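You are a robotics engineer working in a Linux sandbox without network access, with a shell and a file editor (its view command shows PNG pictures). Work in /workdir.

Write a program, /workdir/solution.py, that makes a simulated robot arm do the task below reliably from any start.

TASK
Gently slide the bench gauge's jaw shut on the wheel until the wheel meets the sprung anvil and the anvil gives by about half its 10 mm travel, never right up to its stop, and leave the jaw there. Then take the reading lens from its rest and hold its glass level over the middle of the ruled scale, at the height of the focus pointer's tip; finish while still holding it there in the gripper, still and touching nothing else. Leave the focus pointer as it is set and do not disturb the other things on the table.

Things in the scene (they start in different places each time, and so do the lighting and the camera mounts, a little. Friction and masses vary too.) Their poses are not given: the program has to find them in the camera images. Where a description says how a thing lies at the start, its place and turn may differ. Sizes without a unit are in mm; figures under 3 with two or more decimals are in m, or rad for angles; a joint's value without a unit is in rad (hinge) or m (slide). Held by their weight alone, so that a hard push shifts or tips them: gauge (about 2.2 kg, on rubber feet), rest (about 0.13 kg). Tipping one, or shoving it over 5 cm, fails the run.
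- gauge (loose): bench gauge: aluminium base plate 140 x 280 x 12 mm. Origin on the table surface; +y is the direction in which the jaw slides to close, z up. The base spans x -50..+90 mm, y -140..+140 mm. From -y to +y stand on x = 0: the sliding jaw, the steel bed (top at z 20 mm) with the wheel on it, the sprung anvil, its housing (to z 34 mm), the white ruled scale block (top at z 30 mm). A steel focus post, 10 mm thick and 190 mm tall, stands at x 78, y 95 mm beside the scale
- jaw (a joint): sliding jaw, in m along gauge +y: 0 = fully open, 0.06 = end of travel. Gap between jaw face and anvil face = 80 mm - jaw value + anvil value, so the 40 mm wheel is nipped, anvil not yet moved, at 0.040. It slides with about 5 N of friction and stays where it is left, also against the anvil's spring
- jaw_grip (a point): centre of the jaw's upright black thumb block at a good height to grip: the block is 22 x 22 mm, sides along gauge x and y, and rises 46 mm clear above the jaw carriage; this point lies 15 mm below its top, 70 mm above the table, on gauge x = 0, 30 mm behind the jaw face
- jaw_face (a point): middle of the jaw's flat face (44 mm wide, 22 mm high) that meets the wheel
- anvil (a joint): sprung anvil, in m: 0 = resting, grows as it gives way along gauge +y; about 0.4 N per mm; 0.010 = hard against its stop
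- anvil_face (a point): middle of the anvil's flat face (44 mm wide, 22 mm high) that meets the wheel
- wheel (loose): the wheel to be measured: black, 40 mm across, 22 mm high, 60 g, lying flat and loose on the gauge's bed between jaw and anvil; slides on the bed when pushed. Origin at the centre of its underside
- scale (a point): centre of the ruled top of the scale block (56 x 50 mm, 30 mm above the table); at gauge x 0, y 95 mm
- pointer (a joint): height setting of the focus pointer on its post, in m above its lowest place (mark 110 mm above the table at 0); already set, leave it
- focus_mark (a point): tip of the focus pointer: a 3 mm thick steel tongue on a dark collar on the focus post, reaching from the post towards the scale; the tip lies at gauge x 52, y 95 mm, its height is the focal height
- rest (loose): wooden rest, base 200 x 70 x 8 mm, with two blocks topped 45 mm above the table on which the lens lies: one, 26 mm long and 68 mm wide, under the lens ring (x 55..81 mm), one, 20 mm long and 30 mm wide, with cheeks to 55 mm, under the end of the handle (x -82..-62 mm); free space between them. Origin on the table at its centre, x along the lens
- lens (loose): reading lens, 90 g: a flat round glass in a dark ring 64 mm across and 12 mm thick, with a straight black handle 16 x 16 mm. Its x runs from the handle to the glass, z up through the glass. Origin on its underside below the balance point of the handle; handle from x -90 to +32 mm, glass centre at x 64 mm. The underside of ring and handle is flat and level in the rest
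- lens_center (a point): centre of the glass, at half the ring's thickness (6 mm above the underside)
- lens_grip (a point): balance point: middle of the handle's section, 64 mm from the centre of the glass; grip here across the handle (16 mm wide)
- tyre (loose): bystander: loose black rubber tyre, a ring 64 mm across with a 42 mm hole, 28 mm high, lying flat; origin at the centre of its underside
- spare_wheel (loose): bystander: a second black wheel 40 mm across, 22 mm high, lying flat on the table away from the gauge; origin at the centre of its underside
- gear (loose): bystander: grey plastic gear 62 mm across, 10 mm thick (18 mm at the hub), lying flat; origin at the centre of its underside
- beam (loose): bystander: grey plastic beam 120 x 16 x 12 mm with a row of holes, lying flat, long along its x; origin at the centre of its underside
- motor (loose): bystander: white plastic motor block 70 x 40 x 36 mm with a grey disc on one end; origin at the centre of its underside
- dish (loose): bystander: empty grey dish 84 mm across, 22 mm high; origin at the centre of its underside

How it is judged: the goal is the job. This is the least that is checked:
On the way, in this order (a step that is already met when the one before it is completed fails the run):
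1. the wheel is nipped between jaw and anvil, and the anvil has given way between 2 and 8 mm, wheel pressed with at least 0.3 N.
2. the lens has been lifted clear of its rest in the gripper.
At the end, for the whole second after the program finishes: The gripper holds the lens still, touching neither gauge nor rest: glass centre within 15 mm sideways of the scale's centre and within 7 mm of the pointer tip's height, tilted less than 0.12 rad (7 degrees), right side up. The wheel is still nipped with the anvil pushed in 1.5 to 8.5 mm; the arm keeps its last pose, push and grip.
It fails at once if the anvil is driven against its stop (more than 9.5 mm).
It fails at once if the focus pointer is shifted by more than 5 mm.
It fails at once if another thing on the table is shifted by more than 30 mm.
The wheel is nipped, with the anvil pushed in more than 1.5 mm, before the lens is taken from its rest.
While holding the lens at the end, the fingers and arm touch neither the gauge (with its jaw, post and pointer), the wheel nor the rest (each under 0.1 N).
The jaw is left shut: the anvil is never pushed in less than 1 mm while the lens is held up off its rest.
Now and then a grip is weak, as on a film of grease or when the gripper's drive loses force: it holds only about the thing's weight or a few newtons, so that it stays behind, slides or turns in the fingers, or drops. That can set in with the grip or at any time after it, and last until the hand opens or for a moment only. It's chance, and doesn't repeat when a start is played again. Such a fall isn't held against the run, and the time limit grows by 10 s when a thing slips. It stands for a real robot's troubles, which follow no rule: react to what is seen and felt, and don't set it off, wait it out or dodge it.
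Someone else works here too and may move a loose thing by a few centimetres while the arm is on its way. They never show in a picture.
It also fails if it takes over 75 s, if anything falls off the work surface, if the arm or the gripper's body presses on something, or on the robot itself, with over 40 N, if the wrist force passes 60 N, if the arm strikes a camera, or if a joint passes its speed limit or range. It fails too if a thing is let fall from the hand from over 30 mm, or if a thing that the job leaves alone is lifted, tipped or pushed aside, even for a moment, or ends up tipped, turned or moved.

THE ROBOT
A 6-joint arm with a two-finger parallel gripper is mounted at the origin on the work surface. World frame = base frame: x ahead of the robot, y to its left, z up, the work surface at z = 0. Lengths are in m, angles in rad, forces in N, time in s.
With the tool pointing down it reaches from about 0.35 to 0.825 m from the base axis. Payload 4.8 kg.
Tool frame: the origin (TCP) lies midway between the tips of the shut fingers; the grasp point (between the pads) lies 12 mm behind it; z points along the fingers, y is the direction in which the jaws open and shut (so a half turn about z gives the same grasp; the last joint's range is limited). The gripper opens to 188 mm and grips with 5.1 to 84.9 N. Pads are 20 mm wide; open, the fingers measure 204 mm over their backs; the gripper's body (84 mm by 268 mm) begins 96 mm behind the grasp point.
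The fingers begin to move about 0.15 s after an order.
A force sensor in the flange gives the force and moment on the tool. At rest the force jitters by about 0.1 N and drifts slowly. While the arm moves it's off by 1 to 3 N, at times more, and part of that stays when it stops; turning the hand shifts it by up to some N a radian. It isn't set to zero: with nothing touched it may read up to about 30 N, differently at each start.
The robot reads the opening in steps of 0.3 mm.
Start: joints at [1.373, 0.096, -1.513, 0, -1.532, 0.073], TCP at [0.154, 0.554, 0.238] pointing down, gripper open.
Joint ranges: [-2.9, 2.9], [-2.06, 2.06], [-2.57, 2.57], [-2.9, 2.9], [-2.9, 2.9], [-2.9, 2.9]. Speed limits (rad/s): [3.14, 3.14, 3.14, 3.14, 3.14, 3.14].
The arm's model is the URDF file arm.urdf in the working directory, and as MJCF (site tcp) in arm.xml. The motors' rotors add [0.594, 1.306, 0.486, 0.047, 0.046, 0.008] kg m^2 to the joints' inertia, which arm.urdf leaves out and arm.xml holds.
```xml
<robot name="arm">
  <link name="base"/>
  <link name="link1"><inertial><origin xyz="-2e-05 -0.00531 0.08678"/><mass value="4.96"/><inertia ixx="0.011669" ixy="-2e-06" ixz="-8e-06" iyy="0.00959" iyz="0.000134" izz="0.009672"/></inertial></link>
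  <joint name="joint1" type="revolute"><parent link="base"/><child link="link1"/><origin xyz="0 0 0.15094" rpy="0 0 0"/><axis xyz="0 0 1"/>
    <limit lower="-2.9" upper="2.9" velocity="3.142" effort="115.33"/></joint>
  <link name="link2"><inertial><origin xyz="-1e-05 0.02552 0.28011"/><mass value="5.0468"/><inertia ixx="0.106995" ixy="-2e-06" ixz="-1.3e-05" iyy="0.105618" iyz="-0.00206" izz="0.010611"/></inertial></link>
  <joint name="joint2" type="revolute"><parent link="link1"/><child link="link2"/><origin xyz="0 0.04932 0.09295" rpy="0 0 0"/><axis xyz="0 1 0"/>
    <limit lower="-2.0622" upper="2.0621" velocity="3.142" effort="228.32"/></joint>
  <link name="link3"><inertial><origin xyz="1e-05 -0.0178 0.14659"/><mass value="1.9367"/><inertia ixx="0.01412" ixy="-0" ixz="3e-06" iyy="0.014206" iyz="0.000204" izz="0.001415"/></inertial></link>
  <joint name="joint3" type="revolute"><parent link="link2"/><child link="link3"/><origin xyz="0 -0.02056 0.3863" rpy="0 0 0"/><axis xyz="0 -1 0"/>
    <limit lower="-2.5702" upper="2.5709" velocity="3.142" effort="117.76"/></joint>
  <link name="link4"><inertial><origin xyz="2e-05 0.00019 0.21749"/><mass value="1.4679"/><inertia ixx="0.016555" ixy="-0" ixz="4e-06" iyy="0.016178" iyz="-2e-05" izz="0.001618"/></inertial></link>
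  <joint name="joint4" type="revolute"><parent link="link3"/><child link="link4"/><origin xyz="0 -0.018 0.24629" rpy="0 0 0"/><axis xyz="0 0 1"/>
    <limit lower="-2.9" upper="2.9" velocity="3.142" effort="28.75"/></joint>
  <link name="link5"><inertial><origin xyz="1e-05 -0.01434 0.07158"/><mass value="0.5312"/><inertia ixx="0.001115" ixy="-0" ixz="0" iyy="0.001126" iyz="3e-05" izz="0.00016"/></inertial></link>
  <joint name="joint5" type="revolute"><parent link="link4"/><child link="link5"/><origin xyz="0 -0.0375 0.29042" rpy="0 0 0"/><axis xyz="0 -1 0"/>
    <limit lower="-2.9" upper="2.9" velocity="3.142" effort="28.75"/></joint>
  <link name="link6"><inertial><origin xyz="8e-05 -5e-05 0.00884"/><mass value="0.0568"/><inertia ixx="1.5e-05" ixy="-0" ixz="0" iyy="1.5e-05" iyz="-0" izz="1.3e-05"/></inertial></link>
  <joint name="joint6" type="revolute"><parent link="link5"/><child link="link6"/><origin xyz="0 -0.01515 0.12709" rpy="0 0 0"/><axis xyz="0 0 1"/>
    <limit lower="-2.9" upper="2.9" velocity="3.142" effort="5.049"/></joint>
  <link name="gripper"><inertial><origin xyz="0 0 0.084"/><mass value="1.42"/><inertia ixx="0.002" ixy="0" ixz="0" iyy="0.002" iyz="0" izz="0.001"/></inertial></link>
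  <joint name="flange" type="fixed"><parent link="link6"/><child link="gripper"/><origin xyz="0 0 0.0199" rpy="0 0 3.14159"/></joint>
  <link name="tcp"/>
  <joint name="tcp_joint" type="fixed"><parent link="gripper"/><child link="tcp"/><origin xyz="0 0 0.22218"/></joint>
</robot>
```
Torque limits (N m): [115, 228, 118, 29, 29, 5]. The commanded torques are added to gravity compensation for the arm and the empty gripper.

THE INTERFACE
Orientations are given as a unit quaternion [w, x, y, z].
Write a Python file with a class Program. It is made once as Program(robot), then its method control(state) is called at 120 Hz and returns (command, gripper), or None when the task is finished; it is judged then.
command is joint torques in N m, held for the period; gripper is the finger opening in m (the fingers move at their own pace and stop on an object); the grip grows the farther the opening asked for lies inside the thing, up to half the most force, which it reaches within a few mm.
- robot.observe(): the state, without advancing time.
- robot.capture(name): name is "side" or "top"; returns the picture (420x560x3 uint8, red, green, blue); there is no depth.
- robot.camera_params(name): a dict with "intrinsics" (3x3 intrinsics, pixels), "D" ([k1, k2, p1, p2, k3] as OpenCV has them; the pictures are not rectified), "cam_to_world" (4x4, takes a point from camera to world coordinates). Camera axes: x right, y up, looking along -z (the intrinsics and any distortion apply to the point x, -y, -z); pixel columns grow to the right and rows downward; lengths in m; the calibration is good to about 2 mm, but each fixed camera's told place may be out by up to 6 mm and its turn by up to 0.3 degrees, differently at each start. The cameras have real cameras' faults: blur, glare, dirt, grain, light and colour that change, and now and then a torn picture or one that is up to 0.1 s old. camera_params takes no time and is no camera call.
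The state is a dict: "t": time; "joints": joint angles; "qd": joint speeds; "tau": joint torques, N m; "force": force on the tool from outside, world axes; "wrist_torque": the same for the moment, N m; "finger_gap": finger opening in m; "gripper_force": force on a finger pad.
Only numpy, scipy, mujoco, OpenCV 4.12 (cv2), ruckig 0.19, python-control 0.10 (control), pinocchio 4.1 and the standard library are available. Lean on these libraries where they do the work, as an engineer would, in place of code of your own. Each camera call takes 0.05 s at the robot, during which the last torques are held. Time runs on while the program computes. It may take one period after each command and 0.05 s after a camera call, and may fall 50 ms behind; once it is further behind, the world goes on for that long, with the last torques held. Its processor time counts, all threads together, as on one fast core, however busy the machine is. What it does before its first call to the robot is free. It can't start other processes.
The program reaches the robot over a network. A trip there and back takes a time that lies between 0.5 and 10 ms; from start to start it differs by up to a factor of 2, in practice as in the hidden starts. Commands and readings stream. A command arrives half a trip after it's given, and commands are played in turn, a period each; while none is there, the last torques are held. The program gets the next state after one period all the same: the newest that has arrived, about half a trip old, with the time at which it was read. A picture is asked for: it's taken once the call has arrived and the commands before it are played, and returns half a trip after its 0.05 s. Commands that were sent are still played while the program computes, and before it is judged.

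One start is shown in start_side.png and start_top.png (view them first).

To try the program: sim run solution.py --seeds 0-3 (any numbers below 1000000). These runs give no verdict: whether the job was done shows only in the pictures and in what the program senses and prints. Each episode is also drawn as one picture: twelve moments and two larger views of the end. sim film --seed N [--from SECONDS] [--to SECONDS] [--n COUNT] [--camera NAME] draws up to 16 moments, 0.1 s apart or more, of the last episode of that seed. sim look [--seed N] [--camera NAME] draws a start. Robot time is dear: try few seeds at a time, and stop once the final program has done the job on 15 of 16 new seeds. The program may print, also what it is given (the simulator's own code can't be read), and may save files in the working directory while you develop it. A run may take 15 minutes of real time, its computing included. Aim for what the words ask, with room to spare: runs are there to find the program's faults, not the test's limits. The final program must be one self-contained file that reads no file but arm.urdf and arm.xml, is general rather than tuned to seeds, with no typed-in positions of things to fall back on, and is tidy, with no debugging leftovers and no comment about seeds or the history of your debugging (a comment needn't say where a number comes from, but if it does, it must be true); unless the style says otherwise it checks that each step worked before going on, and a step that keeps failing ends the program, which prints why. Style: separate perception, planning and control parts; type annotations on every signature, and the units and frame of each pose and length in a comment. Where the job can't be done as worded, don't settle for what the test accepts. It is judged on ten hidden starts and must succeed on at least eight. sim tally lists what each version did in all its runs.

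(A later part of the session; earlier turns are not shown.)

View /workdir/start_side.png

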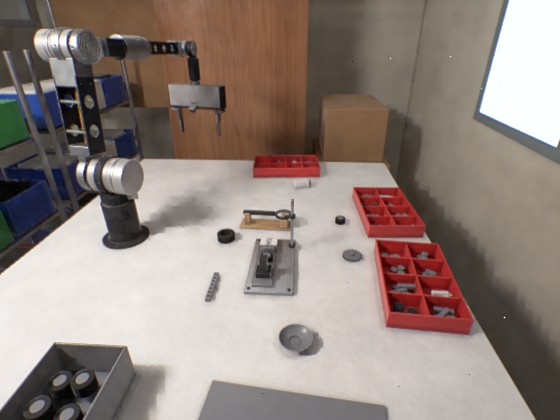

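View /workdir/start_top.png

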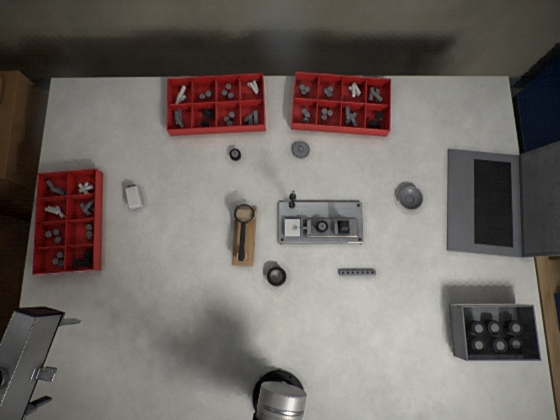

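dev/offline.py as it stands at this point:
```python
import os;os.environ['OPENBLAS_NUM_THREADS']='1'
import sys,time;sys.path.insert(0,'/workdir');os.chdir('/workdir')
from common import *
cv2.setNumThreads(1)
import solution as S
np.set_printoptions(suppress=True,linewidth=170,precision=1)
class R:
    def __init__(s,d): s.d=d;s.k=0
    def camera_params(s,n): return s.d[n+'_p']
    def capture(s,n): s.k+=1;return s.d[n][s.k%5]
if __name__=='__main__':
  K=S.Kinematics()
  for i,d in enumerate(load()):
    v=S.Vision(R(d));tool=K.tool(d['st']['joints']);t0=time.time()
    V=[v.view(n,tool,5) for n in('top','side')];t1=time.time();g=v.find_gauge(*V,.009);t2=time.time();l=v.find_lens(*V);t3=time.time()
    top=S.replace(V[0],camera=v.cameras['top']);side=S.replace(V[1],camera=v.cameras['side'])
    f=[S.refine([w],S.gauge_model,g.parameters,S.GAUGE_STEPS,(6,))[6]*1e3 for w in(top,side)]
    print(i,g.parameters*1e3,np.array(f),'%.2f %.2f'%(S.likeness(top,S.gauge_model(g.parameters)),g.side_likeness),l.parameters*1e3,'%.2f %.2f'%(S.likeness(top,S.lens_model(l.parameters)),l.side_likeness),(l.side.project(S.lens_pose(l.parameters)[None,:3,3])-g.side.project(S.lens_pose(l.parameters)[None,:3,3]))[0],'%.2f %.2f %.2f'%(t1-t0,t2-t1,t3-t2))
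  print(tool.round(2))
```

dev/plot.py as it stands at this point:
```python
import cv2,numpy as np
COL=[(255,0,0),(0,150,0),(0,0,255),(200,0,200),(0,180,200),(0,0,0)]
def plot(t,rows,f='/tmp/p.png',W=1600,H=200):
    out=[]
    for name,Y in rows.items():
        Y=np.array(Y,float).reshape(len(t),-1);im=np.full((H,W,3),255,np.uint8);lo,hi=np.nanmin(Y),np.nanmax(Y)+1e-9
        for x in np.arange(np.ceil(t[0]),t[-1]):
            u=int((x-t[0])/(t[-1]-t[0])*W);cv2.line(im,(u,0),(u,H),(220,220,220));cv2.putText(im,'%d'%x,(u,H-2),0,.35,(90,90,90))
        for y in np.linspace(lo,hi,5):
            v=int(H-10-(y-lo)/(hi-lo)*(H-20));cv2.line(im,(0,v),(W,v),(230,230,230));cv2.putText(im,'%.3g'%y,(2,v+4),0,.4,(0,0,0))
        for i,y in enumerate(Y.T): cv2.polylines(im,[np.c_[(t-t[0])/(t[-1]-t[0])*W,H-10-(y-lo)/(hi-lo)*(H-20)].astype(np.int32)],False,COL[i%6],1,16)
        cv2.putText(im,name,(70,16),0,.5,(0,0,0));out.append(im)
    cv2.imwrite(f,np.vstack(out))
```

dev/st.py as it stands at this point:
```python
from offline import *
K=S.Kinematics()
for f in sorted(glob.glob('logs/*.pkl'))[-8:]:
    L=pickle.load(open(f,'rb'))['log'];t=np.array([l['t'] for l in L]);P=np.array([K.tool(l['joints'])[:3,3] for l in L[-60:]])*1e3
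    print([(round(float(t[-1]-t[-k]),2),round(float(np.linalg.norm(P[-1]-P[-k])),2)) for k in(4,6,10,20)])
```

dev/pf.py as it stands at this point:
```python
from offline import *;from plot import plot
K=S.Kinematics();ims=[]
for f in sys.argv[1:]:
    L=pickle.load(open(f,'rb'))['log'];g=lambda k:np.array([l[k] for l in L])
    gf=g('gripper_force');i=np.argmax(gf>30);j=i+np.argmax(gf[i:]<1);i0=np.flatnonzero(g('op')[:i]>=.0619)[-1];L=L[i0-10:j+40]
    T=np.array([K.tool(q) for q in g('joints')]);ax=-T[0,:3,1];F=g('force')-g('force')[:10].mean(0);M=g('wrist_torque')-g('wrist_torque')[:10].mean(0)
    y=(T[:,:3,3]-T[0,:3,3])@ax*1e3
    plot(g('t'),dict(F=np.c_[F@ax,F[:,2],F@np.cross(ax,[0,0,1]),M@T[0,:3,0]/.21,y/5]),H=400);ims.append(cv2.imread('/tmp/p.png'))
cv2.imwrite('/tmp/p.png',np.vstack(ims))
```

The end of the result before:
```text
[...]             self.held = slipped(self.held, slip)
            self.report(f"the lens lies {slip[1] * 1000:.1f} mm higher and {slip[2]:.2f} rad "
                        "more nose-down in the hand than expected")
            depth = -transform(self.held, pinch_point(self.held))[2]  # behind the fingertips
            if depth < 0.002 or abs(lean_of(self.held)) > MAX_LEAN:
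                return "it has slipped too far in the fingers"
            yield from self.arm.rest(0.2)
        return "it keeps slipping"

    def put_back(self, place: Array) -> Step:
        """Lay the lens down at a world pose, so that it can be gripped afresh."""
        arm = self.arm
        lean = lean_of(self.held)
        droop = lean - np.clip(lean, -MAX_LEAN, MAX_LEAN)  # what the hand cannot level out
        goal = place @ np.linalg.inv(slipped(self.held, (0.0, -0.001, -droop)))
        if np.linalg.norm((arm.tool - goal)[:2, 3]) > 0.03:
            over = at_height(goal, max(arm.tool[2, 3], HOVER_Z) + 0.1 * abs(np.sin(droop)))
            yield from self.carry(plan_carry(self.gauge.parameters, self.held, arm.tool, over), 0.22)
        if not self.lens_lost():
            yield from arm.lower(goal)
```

```bash
cd /workdir; wc -l solution.py; grep -n '^def \|^class \|    def ' solution.py | awk -F'[ (]+' '{print $2,$3}' | sort | uniq -d; python - <<'E'
import sys;sys.path.insert(0,'dev')
from offline import *;from plot import plot
ims=[]
for f in [sorted(glob.glob('logs/*.pkl'))[k] for k in(-8,-6,-2)]:
    L=pickle.load(open(f,'rb'))['log'];L=[l for l in L if l['t']>L[-1]['t']-2.2];g=lambda k:np.array([l[k] for l in L])
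    plot(g('t'),dict(e=g('joints')-g('ref'),qd=np.clip(g('qd'),-.1,.1)),H=250);ims.append(cv2.imread('/tmp/p.png'))
cv2.imwrite('/tmp/p.png',np.vstack(ims))
E
sed -n 335,925p solution.py
```

View /tmp/p.png

```text
1216 solution.py
def __init__
def survey
def tool
def normal_equations(view: View, shape: Shape,
                     nudged: Sequence[tuple[Shape, Shape]]) -> tuple[Array, Array]:
    """Robust Gauss-Newton terms, in units of the nudges.

    The faces' shades are fitted too, and drawn softly towards a multiple of the nominal ones.
    """
    window = view.window(shape, 7)
    labels = window.labels(shape)
    mask = surroundings(labels) & window.visible
    if mask.sum() < 50:
        return np.zeros((len(nudged), len(nudged))), np.zeros(len(nudged))
    present = np.flatnonzero(np.bincount(labels.ravel())[1:]) + 1
    faces = np.array([as_seen((labels == k).astype(np.float32))[mask] for k in present]).T
    seen = window.image[mask]
    weights = np.ones(len(seen), np.float32)
    pull = SHADE_PULL * (faces ** 2).sum(axis=0) + 0.02
    nominal = NOMINAL_SHADES[present]
    prior = np.diag(pull) - np.outer(pull * nominal, pull * nominal) / (pull @ nominal ** 2 + 0.01)
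    for _ in range(3):
        weighted = faces.T * weights
        solver = np.linalg.inv(weighted @ faces + prior) @ weighted
        fitted = solver @ seen
        residual = seen - faces @ fitted
        weights = 1 / (1 + (residual / (4 * np.median(np.abs(residual)) + 1e-3)) ** 2)
    shades = np.zeros_like(NOMINAL_SHADES)
    shades[present] = fitted
    jacobian = np.array([(as_seen(shades[window.labels(ahead)] - shades[window.labels(behind)])
                          )[mask] / 2 for ahead, behind in nudged]).T
    jacobian = jacobian - faces @ (solver @ jacobian)
    weighted = jacobian.T * weights / (np.mean(weights * residual ** 2) + 1e-6)
    return weighted @ jacobian, weighted @ residual


def refine(views: Sequence[View], model: Model, start: Array, steps: Array,
           free: Sequence[int]) -> Array:
    """Fit the free parameters to the pictures; a step moves the drawing by under a pixel."""
    parameters = start.astype(float)
    nudges = np.diag(steps)[list(free)]
    for _ in range(10):
        shape = model(parameters)
        nudged = [(model(parameters + nudge), model(parameters - nudge)) for nudge in nudges]
        terms = [normal_equations(view, shape, nudged) for view in views]
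        change = np.linalg.solve(sum(h for h, _ in terms) + np.eye(len(free)),
                                 sum(g for _, g in terms))
        parameters += np.clip(1.2 * change, -2.0, 2.0) @ nudges
        if np.abs(change).max() < 0.1:
            break
    return parameters


def track(view: View, model: Model, start: Array, reach: int) -> Array:
    """Refit a thing's world x and y in one view, searching `reach` pixels around it."""
    shape = model(start)
    tight, wide = view.window(shape, 4), view.window(shape, 4 + reach)
    pixel_shift = best_match(wide.image, tight.labels(shape))[1] - reach
    middle = np.vstack([corners for _, corners in shape]).mean(axis=0)
    pixels = view.camera.project(middle + 0.01 * np.eye(3, 3, -1))
    found = start.copy()
    found[:2] += 0.01 * np.linalg.solve((pixels[1:] - pixels[0]).T, pixel_shift)
    return refine([view], model, found, np.full(len(start), 0.002), (X, Y))


def search(view: View, shape: Shape, height: float) -> list[Array]:
    """Likeliest world (x, y, yaw) of a flat shape whose features lie at a height (m)."""
    xs, ys = (np.arange(low, high, SEARCH_CELL) for low, high in SEARCH_AREA)
    grid_x, grid_y = np.meshgrid(xs, ys)
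    ground = np.stack([grid_x, grid_y, np.full_like(grid_x, height)], axis=-1)
    pixels = view.camera.project(ground).reshape(*grid_x.shape, 2).astype(np.float32)
    plan = cv2.remap(cv2.GaussianBlur(view.image, (5, 5), 0.8), pixels, None, cv2.INTER_LINEAR)
    corners = np.vstack([corners for _, corners in shape])
    matches = []
    for yaw in np.radians(np.arange(-180, 180, 5)):
        cells = transform(make_pose((0, 0, 0), yaw), corners)[:, :2] / SEARCH_CELL
        origin = 3 - np.floor(cells.min(axis=0))
        labels = paint(shape, cells + origin, (cells.max(axis=0) + origin + 4).astype(int))
        score, cell = best_match(plan, labels)
        matches.append((score, np.r_[(xs[0], ys[0]) + (cell + origin) * SEARCH_CELL, yaw]))
    distinct: list[Array] = []
    for _, place in sorted(matches, key=lambda match: -match[0]):
        if all(np.abs((place - other) / (0.03, 0.03, 0.3)).max() > 1 for other in distinct):
            distinct.append(place)
    return distinct[:4]


@dataclass(frozen=True)
class Sighting:
    """A thing's fitted model, with the side camera lined up on it and its likeness there."""

    model: Model
    parameters: Array
    side: Camera
    side_likeness: float


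class Vision:
    """Finds the gauge and the lens, and keeps the corrections to the cameras' places."""

    MIN_LIKENESS = 0.35
    SURE_LIKENESS = 0.55
    TOP_SHARE = np.array([0.5, 0.2])  # the top camera's share of a disagreement in x and y

    def __init__(self, robot: Any) -> None:
        self.robot = robot
        self.pictures: dict[str, tuple[Array, Array]] = {}  # latest log colours, visible mask
        self.backdrop = np.empty(0)  # log colours of the side view without the arm
        self.cameras: dict[str, Camera] = {}
        for name in ("top", "side"):
            told = robot.camera_params(name)
            self.cameras[name] = Camera(np.array(told["intrinsics"]), np.array(told["D"]),
                                        told["cam_to_world"] @ np.diag([1.0, -1.0, -1.0, 1.0]))

    def view(self, name: str) -> View:
        """The camera's latest picture, with its calibration as corrected so far."""
        colours, visible = self.pictures[name]
        return View(self.cameras[name], detail(brightness(colours)), visible)

    def take(self, name: str, tool: Array, frames: int) -> None:
        """Take the median of a few pictures, masking out the gripper at its world pose."""
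        images = np.log(np.float32([self.robot.capture(name) for _ in range(frames)]) + 30)
        exposures = images[:, ::8, ::8].mean(axis=(1, 2), keepdims=True)
        colours = np.sort(images - exposures, axis=0)[frames // 2] + exposures.mean(axis=0)
        visible = np.ones(colours.shape[:2], np.uint8)
        for box in (BODY_BOX, FINGERS_BOX * (1.0, 0.6, 1.0)):
            corners = transform(tool, list(itertools.product(*box.T)))
            pixels = np.round(self.cameras[name].project(corners)).astype(np.int32)
            cv2.fillConvexPoly(visible, cv2.convexHull(pixels), 0)
        self.pictures[name] = colours, cv2.erode(visible, np.ones((3, 3), np.uint8))

    def survey(self, tool: Array) -> None:
        """Take both views with the gripper, at the given world pose, out of the way."""
        for name in self.cameras:
            self.take(name, tool, 5)
        self.backdrop = self.pictures["side"][0]

    def cut_out(self, side: View, shape: Shape) -> View:
        """The side view, reduced to what has come dark in front of the backdrop near a shape."""
        window = side.window(shape, 25)
        (left, top), (right, bottom) = np.clip(
            [window.corner, window.corner + window.size], (0, 0), side.image.shape[::-1])
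        now, before = (image[top:bottom, left:right]
                       for image in (self.pictures["side"][0], self.backdrop))
        before = before + np.median(now - before, axis=(0, 1))
        contrast = before - np.percentile(cv2.blur(now, (2, 2)), 3, axis=(0, 1))
        cover = ((before - now) * contrast).sum(axis=2) / ((contrast ** 2).sum(axis=2) + 0.2)
        image = np.zeros_like(side.image)
        image[top:bottom, left:right] = -np.clip(cover, -0.2, 1.1)
        return replace(side, image=detail(image))

    def correct(self, apparent: Array, true: Array) -> None:
        """Correct both cameras: what they showed at one world xy (m) was felt at the other."""
        self.cameras = {name: camera.corrected(apparent, true)
                        for name, camera in self.cameras.items()}

    @staticmethod
    def gauge_from_above(top: View, jaw: float) -> Array:
        """The gauge that best fits the top view, if its jaw is near `jaw` (m)."""
        wheel_y = max(0.003, JAW_OPEN_Y + jaw + WHEEL_RADIUS)
        guess = np.array([0.0, 0.0, 0.0, jaw, 0.0, wheel_y, 0.135])
        starts = (np.r_[place, guess[JAW:]] for place in search(top, gauge_body(guess), 0.03))
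        gauge = best_of([top], gauge_model, (
            refine([top], gauge_model, start, GAUGE_STEPS, (X, Y, YAW)) for start in starts))
        gauge = best_of([top], gauge_model, varied(gauge, JAW, np.arange(0.0, 0.055, 0.005)))
        gauge = best_of([top], gauge_model, varied(gauge, WHEEL_Y, np.arange(-0.015, 0.03, 0.005)))
        return refine([top], gauge_model, gauge, GAUGE_STEPS, range(FOCUS))

    def find_gauge(self, likely_jaw: float) -> Sighting | None:
        """Locate the gauge and make the cameras agree on it; `likely_jaw` (m) is tried first."""
        top, side = self.view("top"), self.view("side")
        fits = []
        for jaw in (likely_jaw, 0.002, 0.016, JAW_GOAL, 0.030):
            fits.append(self.gauge_from_above(top, jaw))
            if likeness(top, gauge_model(fits[-1])) > self.SURE_LIKENESS:
                break
        gauge = best_of([top], gauge_model, fits)
        in_top, in_side = gauge.copy(), track(side, gauge_model, gauge, 6)
        if min(likeness(top, gauge_model(in_top)),
               likeness(side, gauge_model(in_side))) < self.MIN_LIKENESS:
            return None

        gauge[:2] += self.TOP_SHARE * (in_side - in_top)[:2]
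        self.cameras = {"top": top.camera.corrected(in_top, gauge),
                        "side": side.camera.corrected(in_side, gauge)}
        gauge[FOCUS] = self.focus_height(gauge)
        side = self.view("side")
        return Sighting(gauge_model, gauge, side.camera, likeness(side, gauge_model(gauge)))

    def focus_height(self, gauge: Array) -> float:
        """Height (m) of the pointer's tip above the table."""
        views = [self.view("top"), self.view("side")]
        heights = np.arange(0.107, POST_TOP - 0.008, 0.003)
        rough = best_of(views, gauge_model, varied(gauge, FOCUS, heights))
        return float(refine(views, gauge_model, rough, GAUGE_STEPS, (FOCUS,))[FOCUS])

    def find_lens(self) -> Sighting | None:
        """Locate the lens: on its rest, on the table, or leaning on something."""
        top, side = self.view("top"), self.view("side")
        starts = (np.r_[place, REST_TOP, 0.0, 0.0] for place in search(top, LENS_SHAPE, 0.055))
        lens = max((refine([top], lens_model, start, LENS_STEPS, (X, Y, YAW)) for start in starts),
                   key=lambda found: lens_likeness(top, found))

        def along_ray(found: Array, height: float, pitch: float) -> Array:
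            """The lens moved along the top camera's ray to a world height (m)."""
            eye = top.camera.pose[:3, 3]
            xy = eye[:2] + (found[:2] - eye[:2]) * (eye[2] - height) / (eye[2] - found[Z])
            return np.r_[xy, found[YAW], height, pitch, 0.0]

        lens = best_of([side], lens_model, (
            along_ray(lens, height, pitch) for height in np.arange(0.0, 0.08, 0.0075)
            for pitch in np.arange(-0.6, 0.61, 0.1) if height + 0.01 > 0.09 * abs(pitch)))
        lens = refine([top, side], lens_model, lens, LENS_STEPS, range(ROLL))
        for support in (REST_TOP, 0.0):
            if abs(lens[Z] - support) < 0.009 and abs(lens[PITCH]) < 0.07:
                lens = refine([top], lens_model, along_ray(lens, support, 0.0), LENS_STEPS,
                              (X, Y, YAW))
        if lens_likeness(top, lens) < self.MIN_LIKENESS:
            return None
        in_side = track(side, lens_model, lens, 2)
        side = replace(side, camera=side.camera.corrected(in_side, lens))
        return Sighting(lens_model, lens, side.camera, likeness(side, lens_model(lens)))

    def clutter(self, lens: Array, along: float) -> float:
        """How much darker than the table it is where fingers would go beside the handle.

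        `along` is the place on the handle (m, lens x); the result is a log brightness.
        """
        image = brightness(self.pictures["top"][0])

        def sample(xs: Array, ys: Array) -> Array:
            """Brightness on a grid (m) in the lens frame, at the height of the handle's top."""
            points = transform(lens_pose(lens), list(itertools.product(xs, ys, [HANDLE_WIDTH])))
            pixels = self.cameras["top"].project(points).astype(np.float32)
            return cv2.remap(image, pixels[None], None, cv2.INTER_LINEAR)

        table = np.percentile(sample(*[np.linspace(-0.1, 0.1, 15)] * 2), 70)
        across = np.linspace(0.016, HANDLE_OPENING / 2 + 0.012, 6)
        beside = sample(along + np.linspace(-0.013, 0.013, 7), np.r_[-across, across])
        return float(table - np.percentile(beside, 5))

    def unmoved(self, seen: Sighting) -> bool:
        """Whether the side view still shows a thing where it was sighted."""
        side = replace(self.view("side"), camera=seen.side)
        now = track(side, seen.model, seen.parameters, 4)
        return bool(np.all(np.abs(now - seen.parameters)[:2] < (0.004, 0.008))
                    and likeness(side, seen.model(now)) > 0.55 * seen.side_likeness)

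    def slip(self, camera: Camera, tool: Array, held: Array) -> Array | None:
        """How the lens has slipped from `held`, its pose in the tool frame; None if unseen.

        `tool` is a world pose. The slip is (along the handle in m, upwards in m, pitch in rad).
        """
        def model(slip: Array) -> Shape:
            return placed(LENS_SHAPE, tool @ slipped(held, slip))

        plain = replace(self.view("side"), camera=camera)
        views = [plain, self.cut_out(plain, model(np.zeros(3)))]
        candidates = itertools.product((0.0,), (0.003, -0.003, -0.009, -0.015),
                                       np.arange(-1.6, 1.61, 0.1))
        # A large turn has to be clearly more like the picture than a small one.
        slip = np.array(max(candidates,
                            key=lambda c: likeness(views[1], model(c)) - 0.12 * abs(c[2])))
        slip = best_of(views, model, varied(slip, 0, np.arange(-0.02, 0.021, 0.005)))
        fits = [refine([view], model, slip, np.array([0.002, 0.002, 0.03]), range(3))
                for view in views]
        scores = [likeness(view, model(fit)) for view, fit in zip(views, fits)]
        slip = fits[np.argmax(scores)]
        *ring, _ = model(slip)
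        ring_score = max(likeness(view, ring) for view in views)
        return slip if min(max(scores), ring_score + 0.1) > self.MIN_LIKENESS else None


def pinch_point(held: Array) -> Array:
    """The point (m, lens frame) of the handle's axis between the pads; `held` is in the tool frame."""
    return LENS_GRIP + (transform(np.linalg.inv(held), GRASP_POINT)[0], 0.0, 0.0)


def slipped(held: Array, slip: Sequence[float]) -> Array:
    """The lens's pose in the tool frame after a slip (m along, m up, rad about the pinch point)."""
< truncated lines 282-287 >
...clear of the focus post.
# ======================================================================================

TRANSIT_Z = 0.24  # world height (m) of the TCP on long moves: above the post
HOVER_Z = 0.12  # world height (m) of the TCP for the last look before a grasp
STANDOFF = 0.05  # m short of the scale, along gauge x, for the last look before going in
CLEARANCE = 0.025  # m wanted between the hand and the post


class Kinematics:
    """The arm's kinematics and rigid-body dynamics, without gravity."""

    def __init__(self) -> None:
        self.model = mujoco.MjModel.from_xml_path("arm.xml")
        self.model.opt.gravity[:] = 0.0
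        self.data = mujoco.MjData(self.model)

    def tool(self, joints: Array) -> Array:
        """World pose of the tool."""
        self.data.qpos[:] = joints
        mujoco.mj_kinematics(self.model, self.data)
        pose = np.eye(4)
        pose[:3, :3], pose[:3, 3] = self.data.site_xmat[0].reshape(3, 3), self.data.site_xpos[0]
        return pose

    def dynamics(self, joints: Array, speeds: Array) -> tuple[Array, Array]:
        """Mass matrix (kg m^2) and velocity-dependent torques (N m)."""
        self.data.qpos[:], self.data.qvel[:] = joints, speeds
        mujoco.mj_forward(self.model, self.data)
        mass = np.zeros((6, 6))
        mujoco.mj_fullM(self.model, self.data, mass)
        return mass, self.data.qfrc_bias.copy()

    def solve(self, goal: Array, start: Array) -> Array:
        """Joint angles near `start` that put the tool at a world pose."""
        joints, jacobian = start.copy(), np.zeros((6, 6))
        limits = self.model.jnt_range + (0.05, -0.05)
        for _ in range(60):
            pose = self.tool(joints)
            turn = Rotation.from_matrix(goal[:3, :3] @ pose[:3, :3].T).as_rotvec()
            error = np.r_[goal[:3, 3] - pose[:3, 3], turn]
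            if np.abs(error).max() < 1e-7:
                return joints
            mujoco.mj_comPos(self.model, self.data)
            mujoco.mj_jacSite(self.model, self.data, jacobian[:3], jacobian[3:], 0)
            step = np.linalg.solve(jacobian.T @ jacobian + 1e-5 * np.eye(6), jacobian.T @ error)
            joints = np.clip(joints + step * min(1.0, 0.3 / np.abs(step).max()), *limits.T)
        raise Failure(f"the arm cannot reach {np.round(goal[:3, 3], 3)}")

    def solve_afresh(self, goal: Array, like: Array) -> Array:
        """Joint angles for a world tool pose, starting from `like` swung round to face it."""
        return self.solve(goal, np.r_[np.arctan2(goal[1, 3], goal[0, 3]), like[1:5], 0.0])


def grasp_pose(thing: Array, point: Sequence[float], lean: float) -> Array:
    """World tool pose that grips a point (m, thing's frame), closing along the thing's y.

    A positive lean (rad) tips the gripper's body towards the thing's -x.
    """
    return thing @ make_pose(point, pitch=-lean, roll=np.pi) @ make_pose(-GRASP_POINT)


def lean_of(held: Array) -> float:
    """The lean (rad) of a grasp, from the pose of the held thing in the tool frame."""
    return float(np.arctan2(held[2, 0], held[0, 0]))


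def centred(held: Array) -> Array:
    """The lens's pose in the tool frame once the pads have centred and squared its handle."""
    pivot = pinch_point(held)
    middle = transform(held, pivot) * (1.0, 0.0, 1.0)
    return make_pose(middle, pitch=-lean_of(held), roll=np.pi) @ make_pose(-pivot)


def at_height(tool: Array, height: float) -> Array:
    """The world tool pose moved straight up or down to a height (m)."""
    return shifted(tool, (0.0, 0.0, height - tool[2, 3]))


def line(start: Array, end: Array, count: int = 12) -> list[Array]:
    """Evenly spaced poses on the straight way between two poses."""
    shares = np.linspace(0.0, 1.0, count)
    poses = np.tile(np.eye(4), (count, 1, 1))
    turns = Slerp([0, 1], Rotation.from_matrix([start[:3, :3], end[:3, :3]]))
    poses[:, :3, :3] = turns(shares).as_matrix()
    poses[:, :3, 3] = start[:3, 3] + shares[:, None] * (end - start)[:3, 3]
    return list(poses)


def clearance(gauge: Array, route: Sequence[Array], held: Array | None = None) -> float:
    """Least distance (m) from the gauge's tall parts to the hand along world tool poses.

    `held` is the pose of the lens in the tool frame, if the hand carries it.
    """
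    points = transform(gauge_pose(gauge), [
        *((*POST_XY, z) for z in np.arange(0.02, POST_TOP + 0.001, 0.01)),
        (POINTER_TIP_X + 0.005, POST_XY[1], gauge[FOCUS]),
        (0.0, THUMB_OPEN_Y + gauge[JAW], THUMB_TOP - 0.015)])
    boxes = [(np.eye(4), BODY_BOX), (np.eye(4), FINGERS_BOX)]
    if held is not None:
        boxes.append((held, LENS_BOX))
    least = np.inf
    for start, end in zip(route, route[1:]):
        for tool, (offset, box) in itertools.product(line(start, end, 20), boxes):
            local = transform(np.linalg.inv(tool @ offset), points)
            least = min(least, np.linalg.norm(local - np.clip(local, *box), axis=1).min())
    return float(least) - 0.005  # less the post's radius


def plan_jaw_grasp(gauge: Array) -> Array:
    """World tool pose on the thumb block, one finger behind it and one in front.

    The body leans away from the post. The grasp is aimed a little towards the middle of the
    jaw's travel, so that the closing fingers press it against neither its stop nor the anvil.
    """
    aim = 0.005 if gauge[JAW] < 0.025 else -0.007
    point = (0.0, THUMB_OPEN_Y + gauge[JAW] + aim, JAW_GRIP_Z)
    return grasp_pose(gauge_pose(gauge), point, lean=0.2)


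def plan_lens_grasp(lens: Array, gauge: Array, clutter: Callable[[Array, float], float]) -> Array:
    """World tool pose on the lens's handle, leaning no more than the post demands.

    On the rest that is the balance point, with the fingertips below the handle. A fallen
    lens is gripped less deeply, as near that point as the things beside it allow.
    """
    on_rest = lens[Z] == REST_TOP
    along = 0.0 if on_rest else min(
        np.arange(-0.06, 0.02, 0.015), key=lambda x: max(clutter(lens, x), 0.35) + 3.0 * abs(x))
    options = []
    for lean in (0.0, 0.15, -0.15, 0.3, -0.3, 0.45, -0.45, 0.6):
        depth = 0.002 if on_rest else -0.006 - 0.01 * abs(lean)
        tool = grasp_pose(lens_pose(lens), LENS_GRIP + (along, 0.0, -depth), lean)
        options.append((clearance(gauge, [at_height(tool, TRANSIT_Z), tool]), tool))
    room, tool = max(options, key=lambda option: min(option[0], CLEARANCE))
    if room < 0.005:
        raise Failure("the lens lies too close to the gauge to be gripped")
    return tool


def plan_focus(gauge: Array, held: Array, short: float = 0.0) -> Array:
    """World tool pose that holds the glass level at focus, `short` (m) before the scale.

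    `held` is the pose of the lens in the tool frame.
    """
    centre = np.array([SCALE_XY[0] - short, SCALE_XY[1], gauge[FOCUS]])  # gauge frame
    return gauge_pose(gauge) @ make_pose(centre - LENS_CENTRE) @ np.linalg.inv(held)


def plan_carry(gauge: Array, held: Array, start: Array, end: Array) -> list[Array]:
    """World tool poses that raise the lens and take it round the post, or else over it."""
    start, back = at_height(start, end[2, 3]), -gauge_pose(gauge)[:3, 0]
    routes = [[start, end],
              *([start, shifted(start, back * way), end] for way in (0.05, 0.1, 0.15)),
              [at_height(start, TRANSIT_Z), at_height(end, TRANSIT_Z), end]]
    return max(routes, key=lambda route: min(clearance(gauge, route, held), CLEARANCE))


# ======================================================================================
# Control: joint torques that follow the planned paths.
# ======================================================================================

PERIOD = 1 / 120
BANDWIDTH = 24.0  # rad/s
DRY_FRICTION = np.array([4.2, 11.0, 6.0, 0.85, 0.8, 0.13])  # N m, measured on the arm
VISCOUS_FRICTION = np.array([1.7, 1.5, 1.0, 0.35, 0.4, 0.45])  # N m s/rad
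EXTRA_STIFFNESS = np.array([0.0, 0.0, 0.0, 25.0, 25.0, 12.0])  # N m/rad
TORQUE_LIMITS = np.array([80.0, 120.0, 70.0, 20.0, 20.0, 4.0])  # N m
GIVE = 0.0004  # m/s of yielding per N of sideways force while sliding
TOUCH_FORCE = 8.0  # N; above the force sensor's error in slow motion
FIRM_GRIP = 30.0  # N on a pad; a sound grip gives about 42


class Arm:
    """Moves the arm and the fingers. Every motion is a generator of commands."""

    def __init__(self, kinematics: Kinematics, state: dict[str, Any]) -> None:
        self.kinematics = kinematics
        self.state = state
        self.target = np.array(state["joints"])
        self.opening = state["finger_gap"]  # m, as ordered
        self.force = np.array(state["force"])  # N, world axes, smoothed
        self.integral = np.zeros(6)  # N m

    def update(self, state: dict[str, Any]) -> None:
        """Take in the newest readings."""
        self.state = state
        self.force += 0.2 * (state["force"] - self.force)

    @property
    def tool(self) -> Array:
        """Measured world pose of the tool."""
        return self.kinematics.tool(self.state["joints"])

    @property
    def gap(self) -> float:
        """Measured finger opening (m)."""
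        return self.state["finger_gap"]

    @property
    def squeezing(self) -> bool:
        """Whether the pads press as hard as they should on a gripped thing."""
        return self.state["gripper_force"] > FIRM_GRIP

    def servo(self, speeds: Array, accelerations: Array) -> Command:
        """Computed-torque PID about the target, with most of the friction fed forward."""
        mass, bias = self.kinematics.dynamics(self.state["joints"], speeds)
        error = self.target - self.state["joints"]
        spring = BANDWIDTH ** 2 * mass @ error + EXTRA_STIFFNESS * error
        damper = 1.5 * BANDWIDTH * mass @ (speeds - self.state["qd"])
        friction = 0.8 * DRY_FRICTION * np.tanh((speeds + 8.0 * error) / 0.015)
        limit = 0.5 * DRY_FRICTION + (4.0, 2.0, 2.0, 2.5, 1.0, 0.1)
        self.integral = np.clip(self.integral + 4.0 * PERIOD * spring, -limit, limit)
        torques = (mass @ accelerations + bias + VISCOUS_FRICTION * speeds
                   + spring + damper + friction + self.integral)
        return np.clip(torques, -TORQUE_LIMITS, TORQUE_LIMITS), self.opening

    def rest(self, duration: float) -> Step:
        """Let the joints' friction hold the arm, as it must while pictures are worked on."""
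        self.integral[:] = 0.0
        for _ in range(round(duration / PERIOD)):
            yield np.zeros(6), self.opening
        self.target = np.array(self.state["joints"])

    def settle(self, tolerance: float = 0.0012) -> Step:
        """Hold the target until the TCP has stayed within a tolerance (m) of it."""
        goal, calm = self.kinematics.tool(self.target)[:3, 3], 0
        for _ in range(round(0.8 / PERIOD)):
            near = np.linalg.norm(self.tool[:3, 3] - goal) < tolerance
            calm = calm + 1 if near and np.abs(self.state["qd"]).max() < 0.03 else 0
            if calm >= 6:
                return
            yield self.servo(np.zeros(6), np.zeros(6))

    def follow(self, path: Array, rate: float, ramp: float,
               stop: Callable[[], bool] | None) -> Step:
        """Run through evenly spaced joint positions; returns True if `stop` cut it short.

        `rate` is the share of the path covered per second, `ramp` the time (s) to reach it.
        """
        spline = CubicSpline(np.linspace(0.0, 1.0, len(path)), path)
        limits, timing = ruckig.InputParameter(1), ruckig.Trajectory(1)
        limits.current_position, limits.target_position = [0.0], [1.0]
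        limits.max_velocity, limits.max_acceleration = [rate], [rate / ramp]
        limits.max_jerk = [rate / ramp / (0.6 * ramp)]
        ruckig.Ruckig(1).calculate(limits, timing)
        for time in np.arange(PERIOD, timing.duration + PERIOD, PERIOD):
            if stop is not None and stop():
                yield from self.rest(0.15)
                return True
            (share,), (speed,), (acceleration,) = timing.at_time(min(time, timing.duration))
            self.target, slope = spline(share), spline(share, 1)
            yield self.servo(slope * speed, slope * acceleration + spline(share, 2) * speed ** 2)
        return False

    def swing(self, joints: Array, speed: float = 1.4) -> Step:
        """Move in joint space, the fastest joint at `speed` (rad/s)."""
        way = max(np.abs(joints - self.target).max(), 0.05)
        yield from self.follow(np.array([self.target, joints]), speed / way, 0.4, None)

    def glide(self, goal: Array, speed: float, stop: Callable[[], bool] | None = None) -> Step:
        """Move the TCP straight to a world pose at `speed` (m/s); True if stopped short."""
        path = [self.target]
        start = self.kinematics.tool(self.target)
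        for pose in line(start, goal, 8)[1:]:
            path.append(self.kinematics.solve(pose, path[-1]))
        rate = min(speed / max(np.linalg.norm((goal - start)[:3, 3]), 0.002),
                   1.0 / max(np.abs(path[-1] - path[0]).max(), 0.01))
        return (yield from self.follow(np.array(path), rate, 0.1 + speed, stop))

    def slide(self, axis: Array, speed: float, duration: float, wanted: Array,
              stop: Callable[[], bool]) -> Step:
        """Move a gripped slider along a world axis at a speed (m/s); True if `stop` ended it.

        Across the axis the hand gives way until the force reading is `wanted` (N, world axes).
        """
        across = np.eye(3) - np.outer(axis, axis)
        goal = self.kinematics.tool(self.target)
        for _ in range(round(duration / PERIOD)):
            if stop():
                return True
            goal = shifted(goal, (speed * axis + GIVE * across @ (self.force - wanted)) * PERIOD)
            previous, self.target = self.target, self.kinematics.solve(goal, self.target)
            yield self.servo((self.target - previous) / PERIOD, np.zeros(6))
        return False

    def lower(self, goal: Array) -> Step:
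        """Come down to a world tool pose, slowly at the end; backs off from any contact.

        Returns how far (m) the TCP was from the goal at the contact, or 0 without one.
        """
        before = self.force.copy()

        def touched() -> bool:
            return bool(np.linalg.norm(self.force - before) > TOUCH_FORCE)

        if ((yield from self.glide(shifted(goal, (0.0, 0.0, 0.012)), 0.08, touched))
                or (yield from self.glide(goal, 0.03, touched))):
            short = np.linalg.norm((self.tool - goal)[:3, 3])
            yield from self.glide(shifted(self.tool, (0.0, 0.0, 0.002)), 0.02)
            return float(short)
        yield from self.settle()
        return 0.0

    def open_fingers(self, opening: float) -> Step:
        """Open to a gap (m) and wait until the fingers are there."""
        self.opening = opening
        for _ in range(30):
            yield from self.rest(0.05)
```

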